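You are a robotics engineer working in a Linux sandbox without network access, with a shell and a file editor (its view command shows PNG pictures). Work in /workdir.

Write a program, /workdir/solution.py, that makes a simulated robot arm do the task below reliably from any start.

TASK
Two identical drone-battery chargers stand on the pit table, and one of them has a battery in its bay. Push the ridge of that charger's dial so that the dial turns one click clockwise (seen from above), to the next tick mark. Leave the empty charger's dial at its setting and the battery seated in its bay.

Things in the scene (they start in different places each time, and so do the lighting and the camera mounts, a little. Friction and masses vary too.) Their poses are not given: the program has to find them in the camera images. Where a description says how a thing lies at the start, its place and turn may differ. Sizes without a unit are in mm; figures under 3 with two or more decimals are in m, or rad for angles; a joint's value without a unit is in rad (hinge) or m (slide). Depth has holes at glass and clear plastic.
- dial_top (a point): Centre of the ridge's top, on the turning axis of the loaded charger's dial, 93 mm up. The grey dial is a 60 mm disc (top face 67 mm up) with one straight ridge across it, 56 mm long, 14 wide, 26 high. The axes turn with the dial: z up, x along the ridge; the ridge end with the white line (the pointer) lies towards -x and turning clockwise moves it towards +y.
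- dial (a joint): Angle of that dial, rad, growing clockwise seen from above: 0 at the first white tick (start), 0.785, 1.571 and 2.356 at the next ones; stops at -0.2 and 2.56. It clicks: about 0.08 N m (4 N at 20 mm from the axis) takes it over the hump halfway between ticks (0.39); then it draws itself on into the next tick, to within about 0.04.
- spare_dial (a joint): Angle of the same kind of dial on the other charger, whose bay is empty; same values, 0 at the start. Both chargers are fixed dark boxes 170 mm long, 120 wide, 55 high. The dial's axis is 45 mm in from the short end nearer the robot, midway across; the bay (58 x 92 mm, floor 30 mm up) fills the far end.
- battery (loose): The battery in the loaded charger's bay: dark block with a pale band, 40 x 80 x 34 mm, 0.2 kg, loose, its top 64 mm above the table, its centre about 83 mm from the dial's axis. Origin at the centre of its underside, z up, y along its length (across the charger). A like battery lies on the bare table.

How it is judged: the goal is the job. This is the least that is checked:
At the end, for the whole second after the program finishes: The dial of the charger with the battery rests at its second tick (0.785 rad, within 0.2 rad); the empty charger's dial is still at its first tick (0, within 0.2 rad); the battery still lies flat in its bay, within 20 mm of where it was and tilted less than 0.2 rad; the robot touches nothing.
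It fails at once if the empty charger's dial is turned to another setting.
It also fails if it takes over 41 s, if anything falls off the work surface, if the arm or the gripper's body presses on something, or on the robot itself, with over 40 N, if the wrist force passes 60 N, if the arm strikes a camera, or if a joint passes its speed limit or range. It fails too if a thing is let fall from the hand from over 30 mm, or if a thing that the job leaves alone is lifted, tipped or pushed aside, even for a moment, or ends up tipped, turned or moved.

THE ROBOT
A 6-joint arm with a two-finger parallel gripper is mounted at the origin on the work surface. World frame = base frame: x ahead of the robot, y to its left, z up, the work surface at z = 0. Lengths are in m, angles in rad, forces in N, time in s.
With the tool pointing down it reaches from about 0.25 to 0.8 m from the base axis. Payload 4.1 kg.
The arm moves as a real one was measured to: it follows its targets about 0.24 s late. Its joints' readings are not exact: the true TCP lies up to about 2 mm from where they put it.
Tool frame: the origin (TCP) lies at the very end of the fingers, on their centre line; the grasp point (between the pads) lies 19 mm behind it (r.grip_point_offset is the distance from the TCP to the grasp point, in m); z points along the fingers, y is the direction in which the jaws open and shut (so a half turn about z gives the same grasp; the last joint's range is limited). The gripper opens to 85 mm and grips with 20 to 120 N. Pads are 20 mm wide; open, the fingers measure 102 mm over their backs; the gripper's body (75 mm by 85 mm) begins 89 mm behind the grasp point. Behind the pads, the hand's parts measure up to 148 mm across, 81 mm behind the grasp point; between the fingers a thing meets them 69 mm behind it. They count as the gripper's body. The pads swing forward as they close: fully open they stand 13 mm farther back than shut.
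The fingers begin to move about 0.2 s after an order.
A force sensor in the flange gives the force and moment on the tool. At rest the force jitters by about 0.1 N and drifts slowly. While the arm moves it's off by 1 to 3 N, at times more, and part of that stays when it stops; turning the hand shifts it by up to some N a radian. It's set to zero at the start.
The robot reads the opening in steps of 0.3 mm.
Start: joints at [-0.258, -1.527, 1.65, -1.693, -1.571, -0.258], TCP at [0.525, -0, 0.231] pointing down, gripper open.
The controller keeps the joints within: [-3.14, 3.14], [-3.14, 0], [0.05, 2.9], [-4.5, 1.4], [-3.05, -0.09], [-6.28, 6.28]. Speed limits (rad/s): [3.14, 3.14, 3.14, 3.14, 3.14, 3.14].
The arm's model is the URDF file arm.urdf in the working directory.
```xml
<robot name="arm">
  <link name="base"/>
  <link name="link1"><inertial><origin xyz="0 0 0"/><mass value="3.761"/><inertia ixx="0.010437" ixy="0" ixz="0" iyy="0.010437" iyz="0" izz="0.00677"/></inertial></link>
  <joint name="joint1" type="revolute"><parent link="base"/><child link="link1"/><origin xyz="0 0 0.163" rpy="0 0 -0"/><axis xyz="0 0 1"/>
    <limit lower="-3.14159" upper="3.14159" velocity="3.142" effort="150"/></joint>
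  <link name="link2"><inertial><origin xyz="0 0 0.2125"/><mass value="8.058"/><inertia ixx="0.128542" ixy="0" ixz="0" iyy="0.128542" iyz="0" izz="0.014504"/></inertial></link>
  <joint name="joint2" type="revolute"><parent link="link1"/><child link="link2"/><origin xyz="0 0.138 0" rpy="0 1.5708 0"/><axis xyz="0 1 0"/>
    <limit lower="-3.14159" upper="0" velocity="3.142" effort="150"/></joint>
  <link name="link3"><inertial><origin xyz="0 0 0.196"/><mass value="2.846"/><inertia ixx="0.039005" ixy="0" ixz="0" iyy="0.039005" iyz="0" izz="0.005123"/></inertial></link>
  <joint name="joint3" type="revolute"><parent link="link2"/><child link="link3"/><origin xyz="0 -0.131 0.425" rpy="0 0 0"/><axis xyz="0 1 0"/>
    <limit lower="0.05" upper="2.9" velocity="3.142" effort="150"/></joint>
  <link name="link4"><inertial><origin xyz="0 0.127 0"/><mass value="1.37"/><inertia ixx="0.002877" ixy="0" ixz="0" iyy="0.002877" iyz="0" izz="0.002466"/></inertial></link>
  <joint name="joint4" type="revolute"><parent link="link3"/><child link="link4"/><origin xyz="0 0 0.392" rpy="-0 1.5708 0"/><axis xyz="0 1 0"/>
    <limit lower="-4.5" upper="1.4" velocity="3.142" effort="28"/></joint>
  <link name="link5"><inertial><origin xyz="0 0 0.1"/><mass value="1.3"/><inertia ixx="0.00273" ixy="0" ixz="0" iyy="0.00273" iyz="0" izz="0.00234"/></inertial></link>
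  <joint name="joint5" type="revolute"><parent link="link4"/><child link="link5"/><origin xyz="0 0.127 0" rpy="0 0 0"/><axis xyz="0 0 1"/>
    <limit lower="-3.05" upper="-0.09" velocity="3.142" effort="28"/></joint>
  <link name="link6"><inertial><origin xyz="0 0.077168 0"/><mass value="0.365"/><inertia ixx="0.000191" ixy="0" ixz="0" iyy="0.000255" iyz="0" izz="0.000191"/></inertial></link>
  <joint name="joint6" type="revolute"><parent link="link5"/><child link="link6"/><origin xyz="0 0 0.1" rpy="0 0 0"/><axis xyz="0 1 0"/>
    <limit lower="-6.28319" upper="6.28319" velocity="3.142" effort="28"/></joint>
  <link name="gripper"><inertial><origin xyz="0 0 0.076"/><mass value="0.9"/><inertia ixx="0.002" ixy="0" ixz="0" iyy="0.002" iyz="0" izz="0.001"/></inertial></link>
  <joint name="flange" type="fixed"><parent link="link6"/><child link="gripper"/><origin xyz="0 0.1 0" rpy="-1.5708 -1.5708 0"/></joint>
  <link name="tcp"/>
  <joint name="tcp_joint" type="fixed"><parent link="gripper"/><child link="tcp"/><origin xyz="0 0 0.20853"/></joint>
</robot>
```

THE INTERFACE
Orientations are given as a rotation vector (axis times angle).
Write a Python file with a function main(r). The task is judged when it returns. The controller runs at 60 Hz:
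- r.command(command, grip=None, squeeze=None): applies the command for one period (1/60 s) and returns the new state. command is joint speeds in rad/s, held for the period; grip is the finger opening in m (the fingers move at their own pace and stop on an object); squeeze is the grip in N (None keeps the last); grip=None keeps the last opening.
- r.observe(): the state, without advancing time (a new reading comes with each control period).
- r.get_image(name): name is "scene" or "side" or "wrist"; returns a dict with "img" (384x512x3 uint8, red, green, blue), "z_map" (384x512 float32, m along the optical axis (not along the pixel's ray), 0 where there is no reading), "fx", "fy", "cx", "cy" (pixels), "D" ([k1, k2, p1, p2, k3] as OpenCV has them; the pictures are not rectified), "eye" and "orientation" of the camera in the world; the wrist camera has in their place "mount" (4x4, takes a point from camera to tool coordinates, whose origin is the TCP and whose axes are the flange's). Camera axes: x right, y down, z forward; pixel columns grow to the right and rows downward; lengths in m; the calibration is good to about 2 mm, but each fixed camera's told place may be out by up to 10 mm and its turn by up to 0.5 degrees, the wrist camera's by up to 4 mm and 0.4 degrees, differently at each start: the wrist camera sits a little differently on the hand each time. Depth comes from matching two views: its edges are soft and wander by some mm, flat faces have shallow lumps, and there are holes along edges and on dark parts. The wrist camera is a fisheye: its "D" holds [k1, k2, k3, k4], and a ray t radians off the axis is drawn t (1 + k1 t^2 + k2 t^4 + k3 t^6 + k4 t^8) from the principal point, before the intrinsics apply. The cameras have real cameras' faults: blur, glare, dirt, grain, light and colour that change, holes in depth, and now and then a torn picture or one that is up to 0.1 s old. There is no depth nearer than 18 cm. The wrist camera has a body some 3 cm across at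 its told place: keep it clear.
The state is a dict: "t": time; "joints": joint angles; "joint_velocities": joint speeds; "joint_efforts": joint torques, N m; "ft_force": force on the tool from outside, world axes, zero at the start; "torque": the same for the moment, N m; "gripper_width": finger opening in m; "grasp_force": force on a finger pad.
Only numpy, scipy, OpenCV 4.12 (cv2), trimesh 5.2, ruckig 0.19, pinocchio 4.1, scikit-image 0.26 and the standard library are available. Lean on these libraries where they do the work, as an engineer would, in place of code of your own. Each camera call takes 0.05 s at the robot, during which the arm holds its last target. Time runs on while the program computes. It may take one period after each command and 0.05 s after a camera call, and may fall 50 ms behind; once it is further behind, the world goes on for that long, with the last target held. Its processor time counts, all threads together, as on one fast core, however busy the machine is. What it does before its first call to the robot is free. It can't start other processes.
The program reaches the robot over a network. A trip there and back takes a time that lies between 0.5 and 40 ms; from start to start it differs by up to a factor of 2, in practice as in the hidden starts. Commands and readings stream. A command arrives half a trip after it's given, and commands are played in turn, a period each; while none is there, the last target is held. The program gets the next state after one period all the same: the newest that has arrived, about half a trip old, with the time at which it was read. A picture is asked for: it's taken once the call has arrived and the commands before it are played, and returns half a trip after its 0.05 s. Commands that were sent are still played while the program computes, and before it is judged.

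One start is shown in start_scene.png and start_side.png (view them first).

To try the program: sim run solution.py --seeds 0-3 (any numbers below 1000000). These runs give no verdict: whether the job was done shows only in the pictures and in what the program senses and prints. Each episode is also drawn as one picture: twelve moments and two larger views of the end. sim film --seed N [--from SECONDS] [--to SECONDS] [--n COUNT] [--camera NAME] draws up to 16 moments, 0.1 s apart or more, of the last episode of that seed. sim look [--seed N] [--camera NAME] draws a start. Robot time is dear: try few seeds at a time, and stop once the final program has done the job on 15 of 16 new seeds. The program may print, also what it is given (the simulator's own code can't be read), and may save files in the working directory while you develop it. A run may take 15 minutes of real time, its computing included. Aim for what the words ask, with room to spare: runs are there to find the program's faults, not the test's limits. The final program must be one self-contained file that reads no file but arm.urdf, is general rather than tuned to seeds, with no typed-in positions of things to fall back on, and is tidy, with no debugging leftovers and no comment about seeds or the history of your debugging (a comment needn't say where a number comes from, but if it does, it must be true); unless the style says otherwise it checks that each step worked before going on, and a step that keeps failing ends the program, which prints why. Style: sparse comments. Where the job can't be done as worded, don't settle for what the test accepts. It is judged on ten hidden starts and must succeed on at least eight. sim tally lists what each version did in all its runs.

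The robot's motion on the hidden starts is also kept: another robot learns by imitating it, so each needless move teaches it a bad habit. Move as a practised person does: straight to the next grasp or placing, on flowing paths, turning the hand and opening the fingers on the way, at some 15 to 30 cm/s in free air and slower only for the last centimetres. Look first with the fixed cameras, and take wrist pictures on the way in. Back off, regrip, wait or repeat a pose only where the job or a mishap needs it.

View /workdir/start_scene.png

View /workdir/start_side.png

```bash
cd /workdir; ls -la; sim --help; sim run --help; sim look --help; sim film --help; nproc
```

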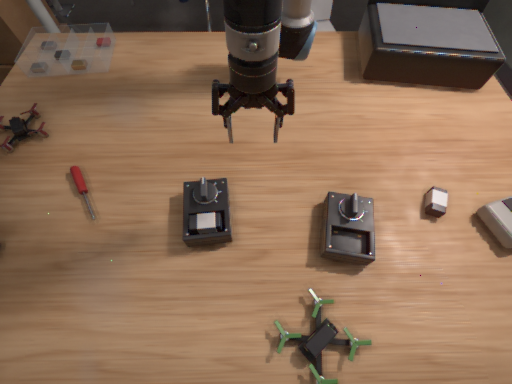

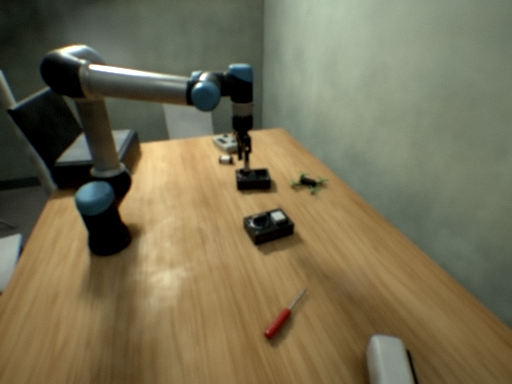

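```text
total 476
drwxr-xr-x  3 agent agent   4096 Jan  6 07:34 .
drwxr-xr-x 23 root  root    4096 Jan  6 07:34 ..
-rw-r--r--  1 agent agent   2854 Jan  1  1970 arm.urdf
drwxr-xr-x  2 agent agent   4096 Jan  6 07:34 pics
-rw-r--r--  1 agent agent 213724 Jan  1  1970 start_scene.png
-rw-r--r--  1 agent agent 251791 Jan  1  1970 start_side.png
usage: sim [-h] {run,look,film,tally} ...

positional arguments:
  {run,look,film,tally}

options:
  -h, --help            show this help message and exit
usage: sim run [-h] [--seeds SEEDS] [--film] program

positional arguments:
  program

options:
  -h, --help     show this help message and exit
  --seeds SEEDS
  --film
usage: sim look [-h] [--seed SEED] [--camera CAMERA]

options:
  -h, --help       show this help message and exit
  --seed SEED
  --camera CAMERA
usage: sim film [-h] [--seed SEED] [--from START] [--to STOP] [--n N]
                [--camera CAMERA]

options:
  -h, --help       show this help message and exit
  --seed SEED
  --from START
  --to STOP
  --n N
  --camera CAMERA
4
```

```bash
cd /workdir; mkdir -p data; cat > probe.py <<'E'
import pickle, time, numpy as np
def main(r):
    d={n:r.get_image(n) for n in ("scene","side","wrist")}
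    d['state']=r.observe()
    print([a for a in dir(r) if not a.startswith('_')])
    print(d['state'])
    for n in ("scene","side","wrist"):
        print(n,{k:v for k,v in d[n].items() if k not in('img','z_map')})
    pickle.dump(d,open('data/p_%d.pkl'%(time.time_ns()),'wb'))
E
sim run probe.py --seeds 0-5; ls data pics
```

```text
seed 0: ran (1.49 s)
  peaks (forces smoothed over 0.04 s; joint_speed as a share of its limit): {'wrist_N': 0.02, 'joint_speed': 0.0}
  printed:
    ['Unreachable', 'command', 'get_image', 'grip_point_offset', 'observe']
    {'t': 0.1833, 'joints': array([-0.258096, -1.527108,  1.649616, -1.693188, -1.570812, -0.258108]), 'joint_velocities': array([-0.00266386,  0.00036564,  0.00178377,  0.0005949 ,  0.00023765,
           -0.00293256]), 'joint_efforts': array([-3.87872147e-03, -2.50976403e+01, -2.29675895e+01, -2.51166074e+00,
           -1.01482005e-02, -6.90294959e-03]), 'ft_force': array([ 0.11043824,  0.14903684, -0.02067043]), 'torque': array([-0.0065863 , -0.00657312, -0.00043664]), 'grasp_force': 0.0, 'gripper_width': 0.085424}
    scene {'fx': 264.21333333333337, 'fy': 264.21333333333337, 'cx': 255.5, 'cy': 191.5, 'D': array([-0.0033,  0.0014,  0.    ,  0.    ,  0.    ]), 'eye': array([ 0.89161475, -0.02079016,  0.67899529]), 'orientation': array([-1.97751949, -1.89308808,  0.47347171])}
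    side {'fx': 278.592, 'fy': 278.592, 'cx': 259.23333333333335, 'cy': 194.87066666666666, 'D': array([0., 0., 0., 0., 0.]), 'eye': array([ 0.28709309, -0.92706891,  0.70738037]), 'orientation': array([-2.11771608,  0.33453527, -0.18957677])}
    wrist {'fx': 212.11599999999999, 'fy': 212.38000000000002, 'cx': 252.66799999999998, 'cy': 190.9, 'D': array([-1.84e-02, -1.22e-03, -1.33e-03,  4.00e-05]), 'mount': array([[ 6.47913068e-04, -9.71822876e-01, -2.35711429e-01,
             7.11283651e-02],
           [ 9.99999480e-01,  8.15207580e-04, -6.12293784e-04,
            -1.44328469e-02],
           [ 7.87194850e-04, -2.35710910e-01,  9.71822899e-01,
            -1.88207096e-01],
           [ 0.00000000e+00,  0.00000000e+00,  0.00000000e+00,
             1.00000000e+00]])}
seed 1: ran (1.49 s)
  peaks (forces smoothed over 0.04 s; joint_speed as a share of its limit): {'wrist_N': 0.02, 'joint_speed': 0.0}
  printed:
    ['Unreachable', 'command', 'get_image', 'grip_point_offset', 'observe']
    {'t': 0.1833, 'joints': array([-0.258108, -1.527096,  1.649592, -1.6932  , -1.570812, -0.258096]), 'joint_velocities': array([-8.12971495e-04,  1.47279803e-04,  6.93279656e-04,  2.74795826e-04,
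           -9.48769955e-06,  3.93508151e-03]), 'joint_efforts': array([ 4.03070851e-04, -2.51065748e+01, -2.29632859e+01, -2.50597133e+00,
           -8.93046019e-03,  8.47532430e-03]), 'ft_force': array([0.07379146, 0.06469273, 0.06497783]), 'torque': array([-0.00750022, -0.00402422, -0.00258258]), 'grasp_force': 0.0, 'gripper_width': 0.085424}
    scene {'fx': 264.21333333333337, 'fy': 264.21333333333337, 'cx': 255.5, 'cy': 191.5, 'D': array([-0.0033,  0.0014,  0.    ,  0.    ,  0.    ]), 'eye': array([ 0.89613863, -0.04103554,  0.63678988]), 'orientation': array([-2.03565371, -1.77215416,  0.47043022])}
    side {'fx': 278.592, 'fy': 278.592, 'cx': 259.23333333333335, 'cy': 194.87066666666666, 'D': array([0., 0., 0., 0., 0.]), 'eye': array([ 0.28677138, -0.9131558 ,  0.72227942]), 'orientation': array([-2.1249847 ,  0.37507382, -0.16868366])}
    wrist {'fx': 212.11599999999999, 'fy': 212.38000000000002, 'cx': 252.66799999999998, 'cy': 190.9, 'D': array([-1.84e-02, -1.22e-03, -1.33e-03,  4.00e-05]), 'mount': array([[ 6.47913068e-04, -9.71822876e-01, -2.35711429e-01,
             7.11284645e-02],
           [ 9.99999480e-01,  8.15207580e-04, -6.12293784e-04,
            -1.44341511e-02],
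           [ 7.87194850e-04, -2.35710910e-01,  9.71822899e-01,
            -1.88209987e-01],
           [ 0.00000000e+00,  0.00000000e+00,  0.00000000e+00,
             1.00000000e+00]])}
seed 2: ran (1.48 s)
  peaks (forces smoothed over 0.04 s; joint_speed as a share of its limit): {'wrist_N': 0.02, 'joint_speed': 0.0}
  printed:
    ['Unreachable', 'command', 'get_image', 'grip_point_offset', 'observe']
    {'t': 0.1833, 'joints': array([-0.258108, -1.527096,  1.649616, -1.693212, -1.5708  , -0.258096]), 'joint_velocities': array([ 1.37126081e-03, -3.42627244e-05,  1.68145859e-03,  9.71361533e-04,
           -2.72737256e-04, -1.95352807e-03]), 'joint_efforts': array([-6.25525003e-03, -2.50984344e+01, -2.29697530e+01, -2.52121603e+00,
           -6.22466098e-03,  3.45636892e-04]), 'ft_force': array([-0.1390661 , -0.24063127,  0.1647813 ]), 'torque': array([ 0.00098246, -0.00091708,  0.00545136]), 'grasp_force': 0.0, 'gripper_width': 0.085424}
    scene {'fx': 264.21333333333337, 'fy': 264.21333333333337, 'cx': 255.5, 'cy': 191.5, 'D': array([-0.0033,  0.0014,  0.    ,  0.    ,  0.    ]), 'eye': array([ 0.90964129, -0.01141032,  0.66079868]), 'orientation': array([-1.94684335, -1.9274852 ,  0.50776329])}
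    side {'fx': 278.592, 'fy': 278.592, 'cx': 259.23333333333335, 'cy': 194.87066666666666, 'D': array([0., 0., 0., 0., 0.]), 'eye': array([ 0.28415142, -0.90676036,  0.74474354]), 'orientation': array([-2.14831064,  0.35487628, -0.20510136])}
    wrist {'fx': 212.11599999999999, 'fy': 212.38000000000002, 'cx': 252.66799999999998, 'cy': 190.9, 'D': array([-1.84e-02, -1.22e-03, -1.33e-03,  4.00e-05]), 'mount': array([[ 6.47913068e-04, -9.71822876e-01, -2.35711429e-01,
             7.11246258e-02],
           [ 9.99999480e-01,  8.15207580e-04, -6.12293784e-04,
            -1.44386910e-02],
           [ 7.87194850e-04, -2.35710910e-01,  9.71822899e-01,
            -1.88211812e-01],
           [ 0.00000000e+00,  0.00000000e+00,  0.00000000e+00,
             1.00000000e+00]])}
seed 3: ran (1.48 s)
  peaks (forces smoothed over 0.04 s; joint_speed as a share of its limit): {'wrist_N': 0.02, 'joint_speed': 0.0}
  printed:
    ['Unreachable', 'command', 'get_image', 'grip_point_offset', 'observe']
    {'t': 0.1833, 'joints': array([-0.258096, -1.527096,  1.64958 , -1.693188, -1.5708  , -0.258084]), 'joint_velocities': array([-0.00086264,  0.00265488, -0.00297458, -0.00197144,  0.00018814,
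           -0.00061015]), 'joint_efforts': array([-4.31794667e-03, -2.51089485e+01, -2.29720274e+01, -2.51622920e+00,
           -4.85544869e-03, -4.41720190e-03]), 'ft_force': array([ 0.11520537, -0.33213574,  0.00934239]), 'torque': array([-0.00109321, -0.00200411, -0.00096093]), 'grasp_force': 0.0, 'gripper_width': 0.085424}
    scene {'fx': 264.21333333333337, 'fy': 264.21333333333337, 'cx': 255.5, 'cy': 191.5, 'D': array([-0.0033,  0.0014,  0.    ,  0.    ,  0.    ]), 'eye': array([ 0.91016665, -0.02594769,  0.66236313]), 'orientation': array([-1.98649335, -1.87940715,  0.49330209])}
    side {'fx': 278.592, 'fy': 278.592, 'cx': 259.23333333333335, 'cy': 194.87066666666666, 'D': array([0., 0., 0., 0., 0.]), 'eye': array([ 0.26655021, -0.89938008,  0.70996267]), 'orientation': array([-2.12439573,  0.34835098, -0.20640179])}
    wrist {'fx': 212.11599999999999, 'fy': 212.38000000000002, 'cx': 252.66799999999998, 'cy': 190.9, 'D': array([-1.84e-02, -1.22e-03, -1.33e-03,  4.00e-05]), 'mount': array([[ 6.47913068e-04, -9.71822876e-01, -2.35711429e-01,
             7.11273928e-02],
           [ 9.99999480e-01,  8.15207580e-04, -6.12293784e-04,
            -1.44347286e-02],
           [ 7.87194850e-04, -2.35710910e-01,  9.71822899e-01,
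            -1.88209050e-01],
           [ 0.00000000e+00,  0.00000000e+00,  0.00000000e+00,
             1.00000000e+00]])}
seed 4: ran (1.48 s)
  peaks (forces smoothed over 0.04 s; joint_speed as a share of its limit): {'wrist_N': 0.02, 'joint_speed': 0.0}
  printed:
    ['Unreachable', 'command', 'get_image', 'grip_point_offset', 'observe']
    {'t': 0.1833, 'joints': array([-0.258108, -1.527084,  1.649616, -1.6932  , -1.5708  , -0.258096]), 'joint_velocities': array([ 1.44338093e-03, -1.12796883e-03,  1.24983972e-03, -8.73226405e-05,
           -2.04877544e-03, -2.02442613e-03]), 'joint_efforts': array([-9.88829561e-04, -2.51013861e+01, -2.29722077e+01, -2.52380235e+00,
           -8.24581524e-03, -7.58606488e-03]), 'ft_force': array([0.19205433, 0.05989029, 0.06156796]), 'torque': array([-0.00117533, -0.00526777, -0.0015939 ]), 'grasp_force': 0.0, 'gripper_width': 0.085424}
    scene {'fx': 264.21333333333337, 'fy': 264.21333333333337, 'cx': 255.5, 'cy': 191.5, 'D': array([-0.0033,  0.0014,  0.    ,  0.    ,  0.    ]), 'eye': array([ 0.90731057, -0.00207722,  0.66542789]), 'orientation': array([-1.96573934, -1.84625639,  0.52529539])}
    side {'fx': 278.592, 'fy': 278.592, 'cx': 259.23333333333335, 'cy': 194.87066666666666, 'D': array([0., 0., 0., 0., 0.]), 'eye': array([ 0.30221975, -0.94167613,  0.73693385]), 'orientation': array([-2.13803152,  0.29609255, -0.15682463])}
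    wrist {'fx': 212.11599999999999, 'fy': 212.38000000000002, 'cx': 252.66799999999998, 'cy': 190.9, 'D': array([-1.84e-02, -1.22e-03, -1.33e-03,  4.00e-05]), 'mount': array([[ 6.47913068e-04, -9.71822876e-01, -2.35711429e-01,
             7.11297117e-02],
           [ 9.99999480e-01,  8.15207580e-04, -6.12293784e-04,
            -1.44331114e-02],
           [ 7.87194850e-04, -2.35710910e-01,  9.71822899e-01,
            -1.88210322e-01],
           [ 0.00000000e+00,  0.00000000e+00,  0.00000000e+00,
             1.00000000e+00]])}
seed 5: ran (1.51 s)
  peaks (forces smoothed over 0.04 s; joint_speed as a share of its limit): {'wrist_N': 0.02, 'joint_speed': 0.0}
  printed:
    ['Unreachable', 'command', 'get_image', 'grip_point_offset', 'observe']
    {'t': 0.2, 'joints': array([-0.258096, -1.527108,  1.649604, -1.6932  , -1.5708  , -0.258108]), 'joint_velocities': array([ 1.09107225e-03,  1.93217487e-03,  2.12806779e-03, -9.02964859e-04,
           -4.13438748e-04, -5.64230113e-05]), 'joint_efforts': array([-1.01561665e-03, -2.51040194e+01, -2.29696199e+01, -2.52673963e+00,
           -9.61581793e-03,  8.99130479e-03]), 'ft_force': array([-0.11680706, -0.11403818,  0.19507035]), 'torque': array([-8.65134950e-06, -8.23964018e-04, -4.98420848e-03]), 'grasp_force': 0.0, 'gripper_width': 0.085424}
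    scene {'fx': 264.21333333333337, 'fy': 264.21333333333337, 'cx': 255.5, 'cy': 191.5, 'D': array([-0.0033,  0.0014,  0.    ,  0.    ,  0.    ]), 'eye': array([ 0.8998552 , -0.03046648,  0.66320482]), 'orientation': array([-1.98898012, -1.87998393,  0.4688059 ])}
    side {'fx': 278.592, 'fy': 278.592, 'cx': 259.23333333333335, 'cy': 194.87066666666666, 'D': array([0., 0., 0., 0., 0.]), 'eye': array([ 0.26759586, -0.9168589 ,  0.72994403]), 'orientation': array([-2.10553603,  0.3757392 , -0.17704696])}
    wrist {'fx': 212.11599999999999, 'fy': 212.38000000000002, 'cx': 252.66799999999998, 'cy': 190.9, 'D': array([-1.84e-02, -1.22e-03, -1.33e-03,  4.00e-05]), 'mount': array([[ 6.47913068e-04, -9.71822876e-01, -2.35711429e-01,
             7.11244838e-02],
           [ 9.99999480e-01,  8.15207580e-04, -6.12293784e-04,
            -1.44379845e-02],
           [ 7.87194850e-04, -2.35710910e-01,  9.71822899e-01,
            -1.88210048e-01],
           [ 0.00000000e+00,  0.00000000e+00,  0.00000000e+00,
             1.00000000e+00]])}
6 run
data:
p_1799220899943395650.pkl
p_1799220900028254311.pkl
p_1799220900032001633.pkl
p_1799220900063007505.pkl
p_1799220902745560004.pkl
p_1799220902997039664.pkl

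pics:
```

```bash
cd /workdir; cat > v.py <<'E'
import pickle,glob,cv2,numpy as np
from scipy.spatial.transform import Rotation as R
rows=[]
for f in sorted(glob.glob('data/p_*')):
    d=pickle.load(open(f,'rb'))
    c=d['scene']
    u,v=np.meshgrid(np.arange(512),np.arange(384))
    P=np.stack([(u-c['cx'])/c['fx'],(v-c['cy'])/c['fy'],np.ones_like(u)],-1)*c['z_map'][...,None]
    P=P@R.from_rotvec(c['orientation']).as_matrix().T+c['eye']
    h=cv2.applyColorMap(np.clip((P[...,2]+.02)/.13*255,0,255).astype('u1'),cv2.COLORMAP_TURBO);h[c['z_map']==0]=0
    rows.append(np.hstack([c['img'][...,::-1],h,d['wrist']['img'][...,::-1]]))
cv2.imwrite('a.png',np.vstack(rows[:3]));cv2.imwrite('b.png',np.vstack(rows[3:]))
E
python v.py
```

View /workdir/a.png

View /workdir/b.png

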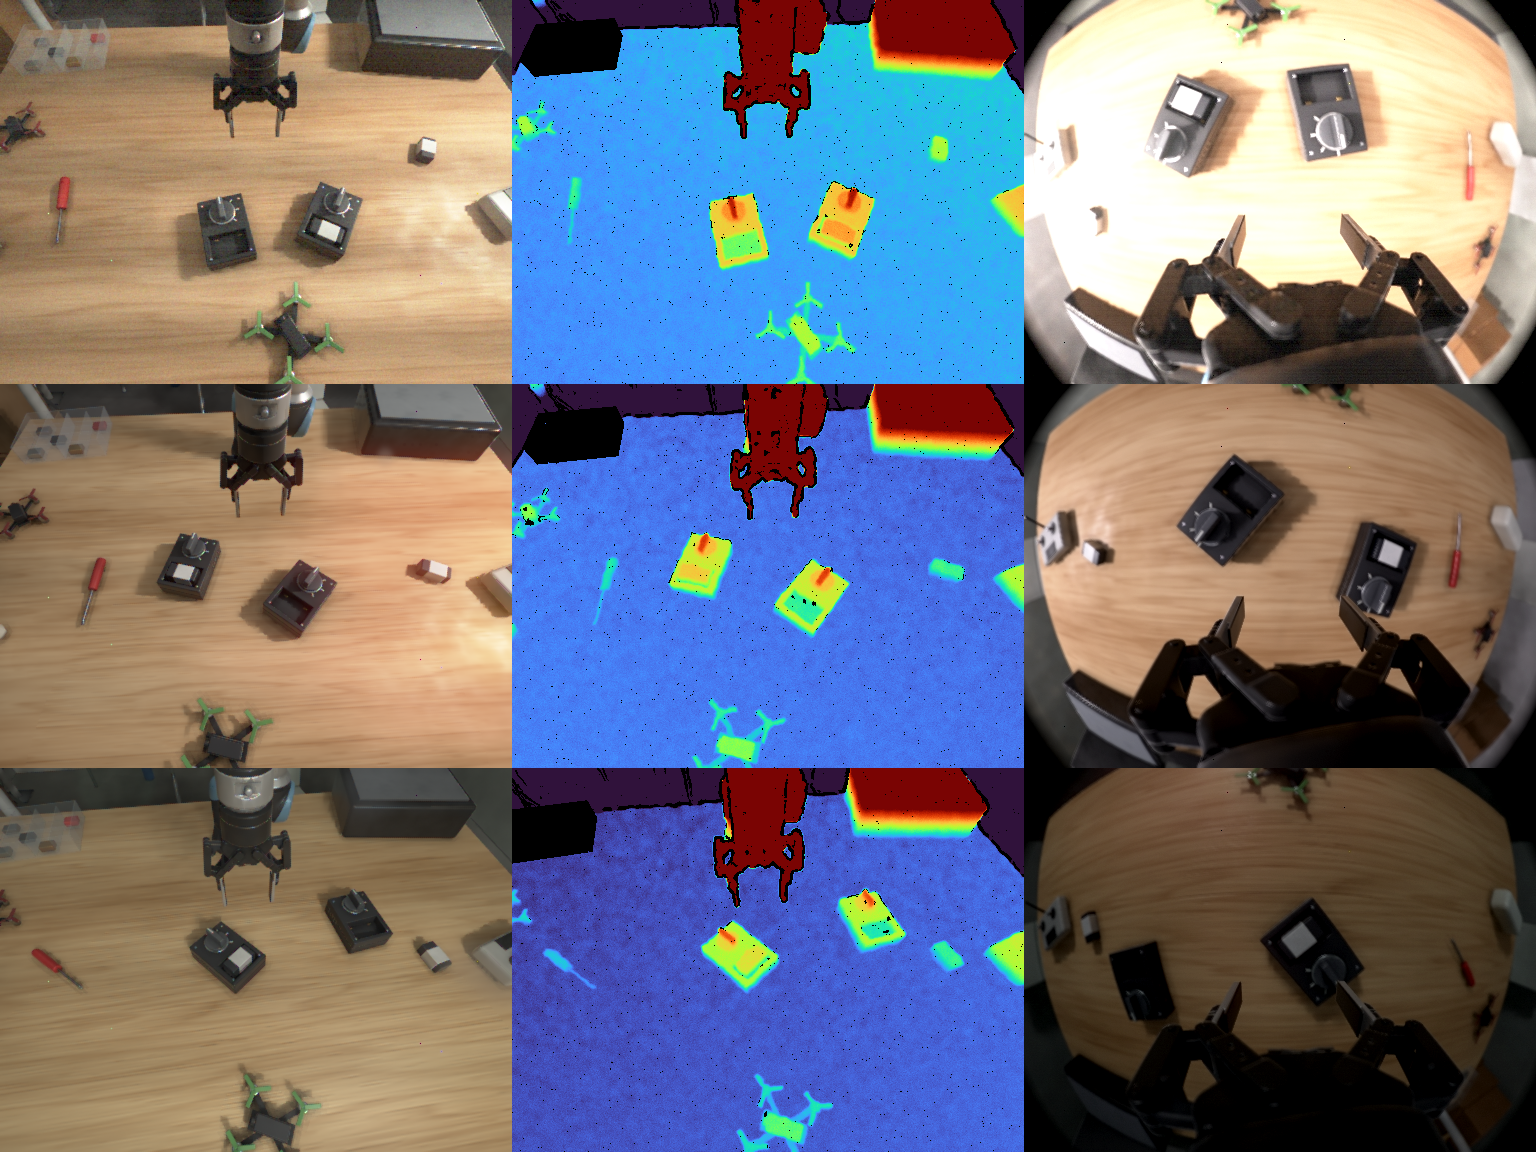

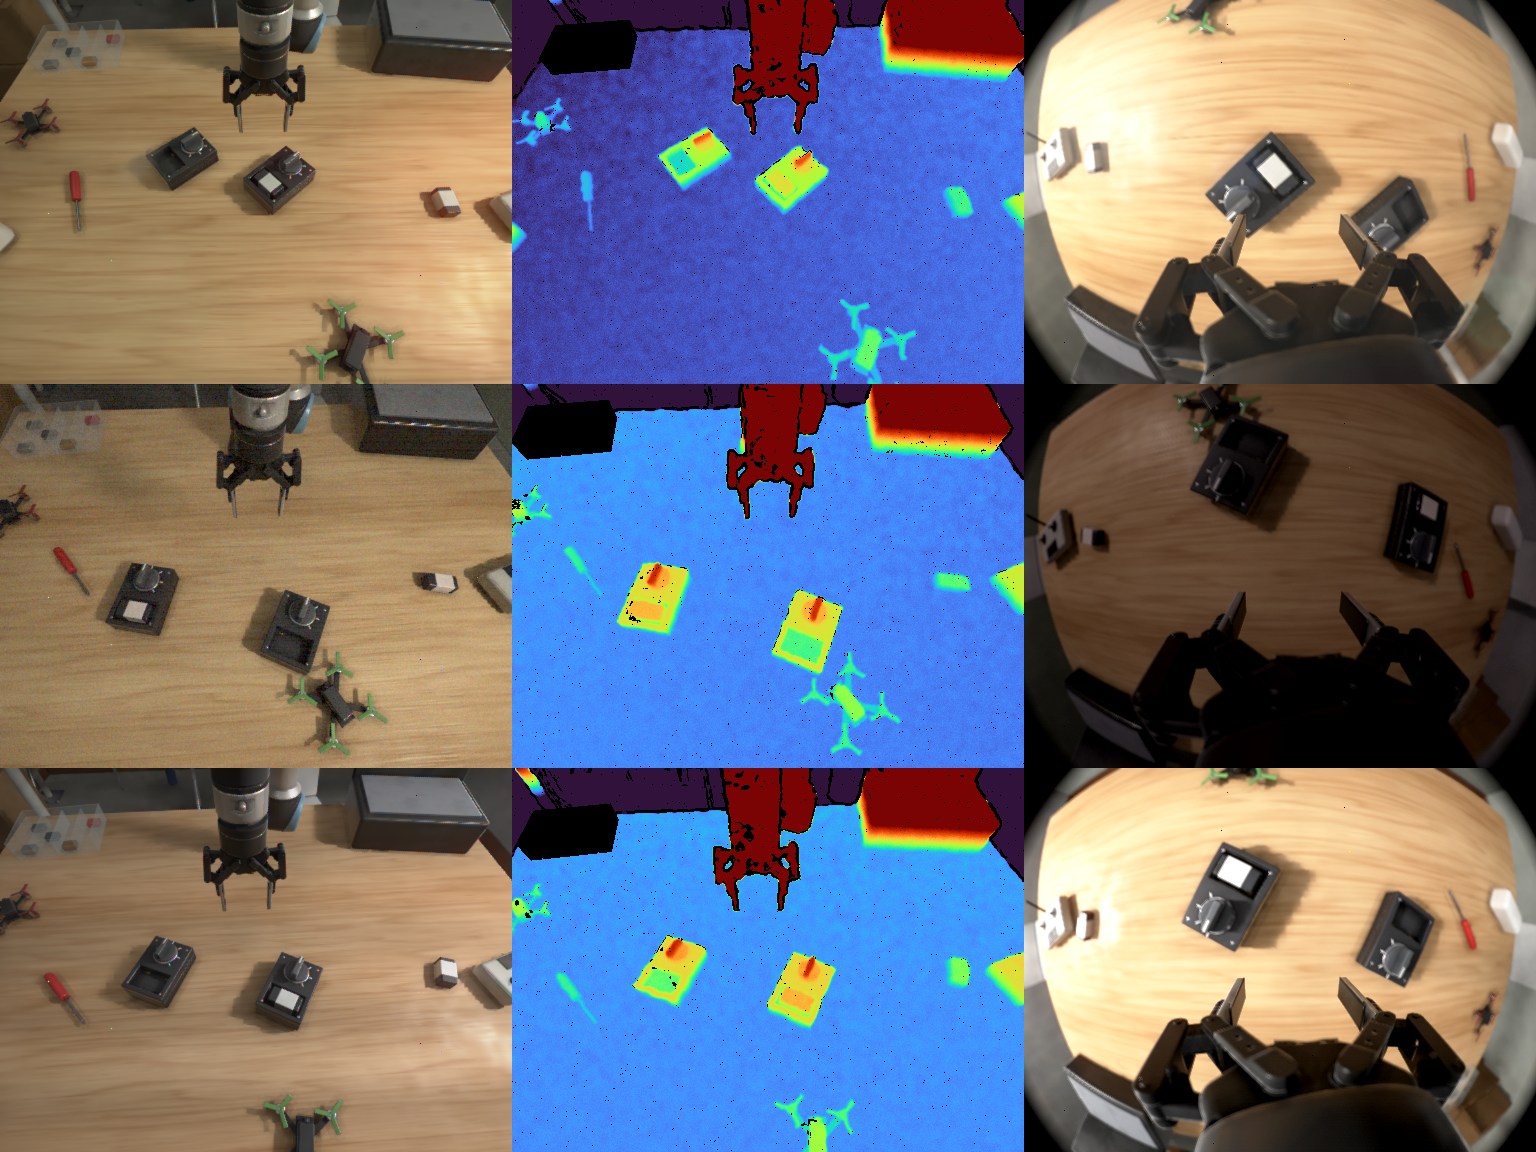

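```bash
cd /workdir; cat > v2.py <<'E'
import pickle,glob,cv2,numpy as np,pinocchio as pin
from scipy.spatial.transform import Rotation as R
m=pin.buildModelFromUrdf('arm.urdf');D=m.createData()
def fk(q):
    pin.framesForwardKinematics(m,D,q);return D.oMf[m.getFrameId('tcp')].homogeneous.copy()
rows=[]
for f in sorted(glob.glob('data/p_*')):
    d=pickle.load(open(f,'rb'))
    row=[]
    for n in ('scene','side','wrist'):
        c=d[n]
        K=np.array([[c['fx'],0,c['cx']],[0,c['fy'],c['cy']],[0,0,1]])
        uv=np.stack(np.meshgrid(np.arange(512.),np.arange(384.)),-1).reshape(-1,1,2)
        if n=='wrist':
            xy=cv2.fisheye.undistortPoints(uv,K,c['D']);T=fk(d['state']['joints'])@c['mount']
        else:
            xy=cv2.undistortPoints(uv,K,c['D']);T=np.eye(4);T[:3,:3]=R.from_rotvec(c['orientation']).as_matrix();T[:3,3]=c['eye']
        z=c['z_map'].reshape(-1,1)
        P=(np.c_[xy[:,0],np.ones(len(xy))]*z)@T[:3,:3].T+T[:3,3]
        P=P[(z[:,0]>0)&(P[:,2]<.13)]
        t=P[(abs(P[:,2])<.02)&(abs(P[:,1])<.35)&(abs(P[:,0]-.55)<.25)]
        for _ in range(3):
            A=np.c_[t[:,0]-.55,t[:,1],np.ones(len(t))];k=np.linalg.lstsq(A,t[:,2],rcond=None)[0];e=t[:,2]-A@k;t=t[abs(e)<2.5*e.std()]
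        print(n,k.round(4),e.std().round(4))
        P=P[np.argsort(P[:,2])]
        im=np.zeros((340,520,3),'u1')
        i=((.8-P[:,0])/.0015).astype(int);j=((.39-P[:,1])/.0015).astype(int);ok=(i>=0)&(i<339)&(j>=0)&(j<519)
        col=cv2.applyColorMap(np.clip((P[:,2]+.02)/.13*255,0,255).astype('u1')[:,None],cv2.COLORMAP_TURBO)[:,0]
        for a in (0,1):
            for b in (0,1): im[i[ok]+a,j[ok]+b]=col[ok]
        row.append(im)
    rows.append(np.hstack(row))
print(fk(d['state']['joints']).round(3))
cv2.imwrite('a.png',np.vstack(rows[:4]))
E
python v2.py
```

View /workdir/a.png

```text
scene [-0.006   0.0062  0.0083] 0.0013
side [-0.0041  0.0053 -0.0017] 0.0028
wrist [-0.0007  0.0082  0.0007] 0.0008
scene [ 0.0022 -0.0029 -0.0017] 0.0013
side [ 0.0012 -0.0077 -0.0074] 0.0028
wrist [-0.0013  0.0056  0.0021] 0.0008
scene [ 0.0014  0.0044 -0.0073] 0.0013
side [-0.0047 -0.0005 -0.0075] 0.0029
wrist [-0.0012  0.0041  0.0014] 0.0008
scene [ 0.0005  0.0085 -0.0071] 0.0013
side [0.0075 0.002  0.0031] 0.003
wrist [ 0.0008 -0.0005 -0.0011] 0.0008
scene [-0.0034 -0.0029  0.0026] 0.0013
side [0.0044 0.0051 0.0044] 0.0029
wrist [ 0.0009  0.0022 -0.0046] 0.0008
scene [-0.0044  0.0009  0.0049] 0.0014
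side [-0.0055  0.0048 -0.0019] 0.003
wrist [-0.0014  0.0039 -0.004 ] 0.0008
[[ 1.    -0.    -0.     0.525]
 [-0.    -1.     0.    -0.   ]
 [-0.    -0.    -1.     0.231]
 [ 0.     0.     0.     1.   ]]
```

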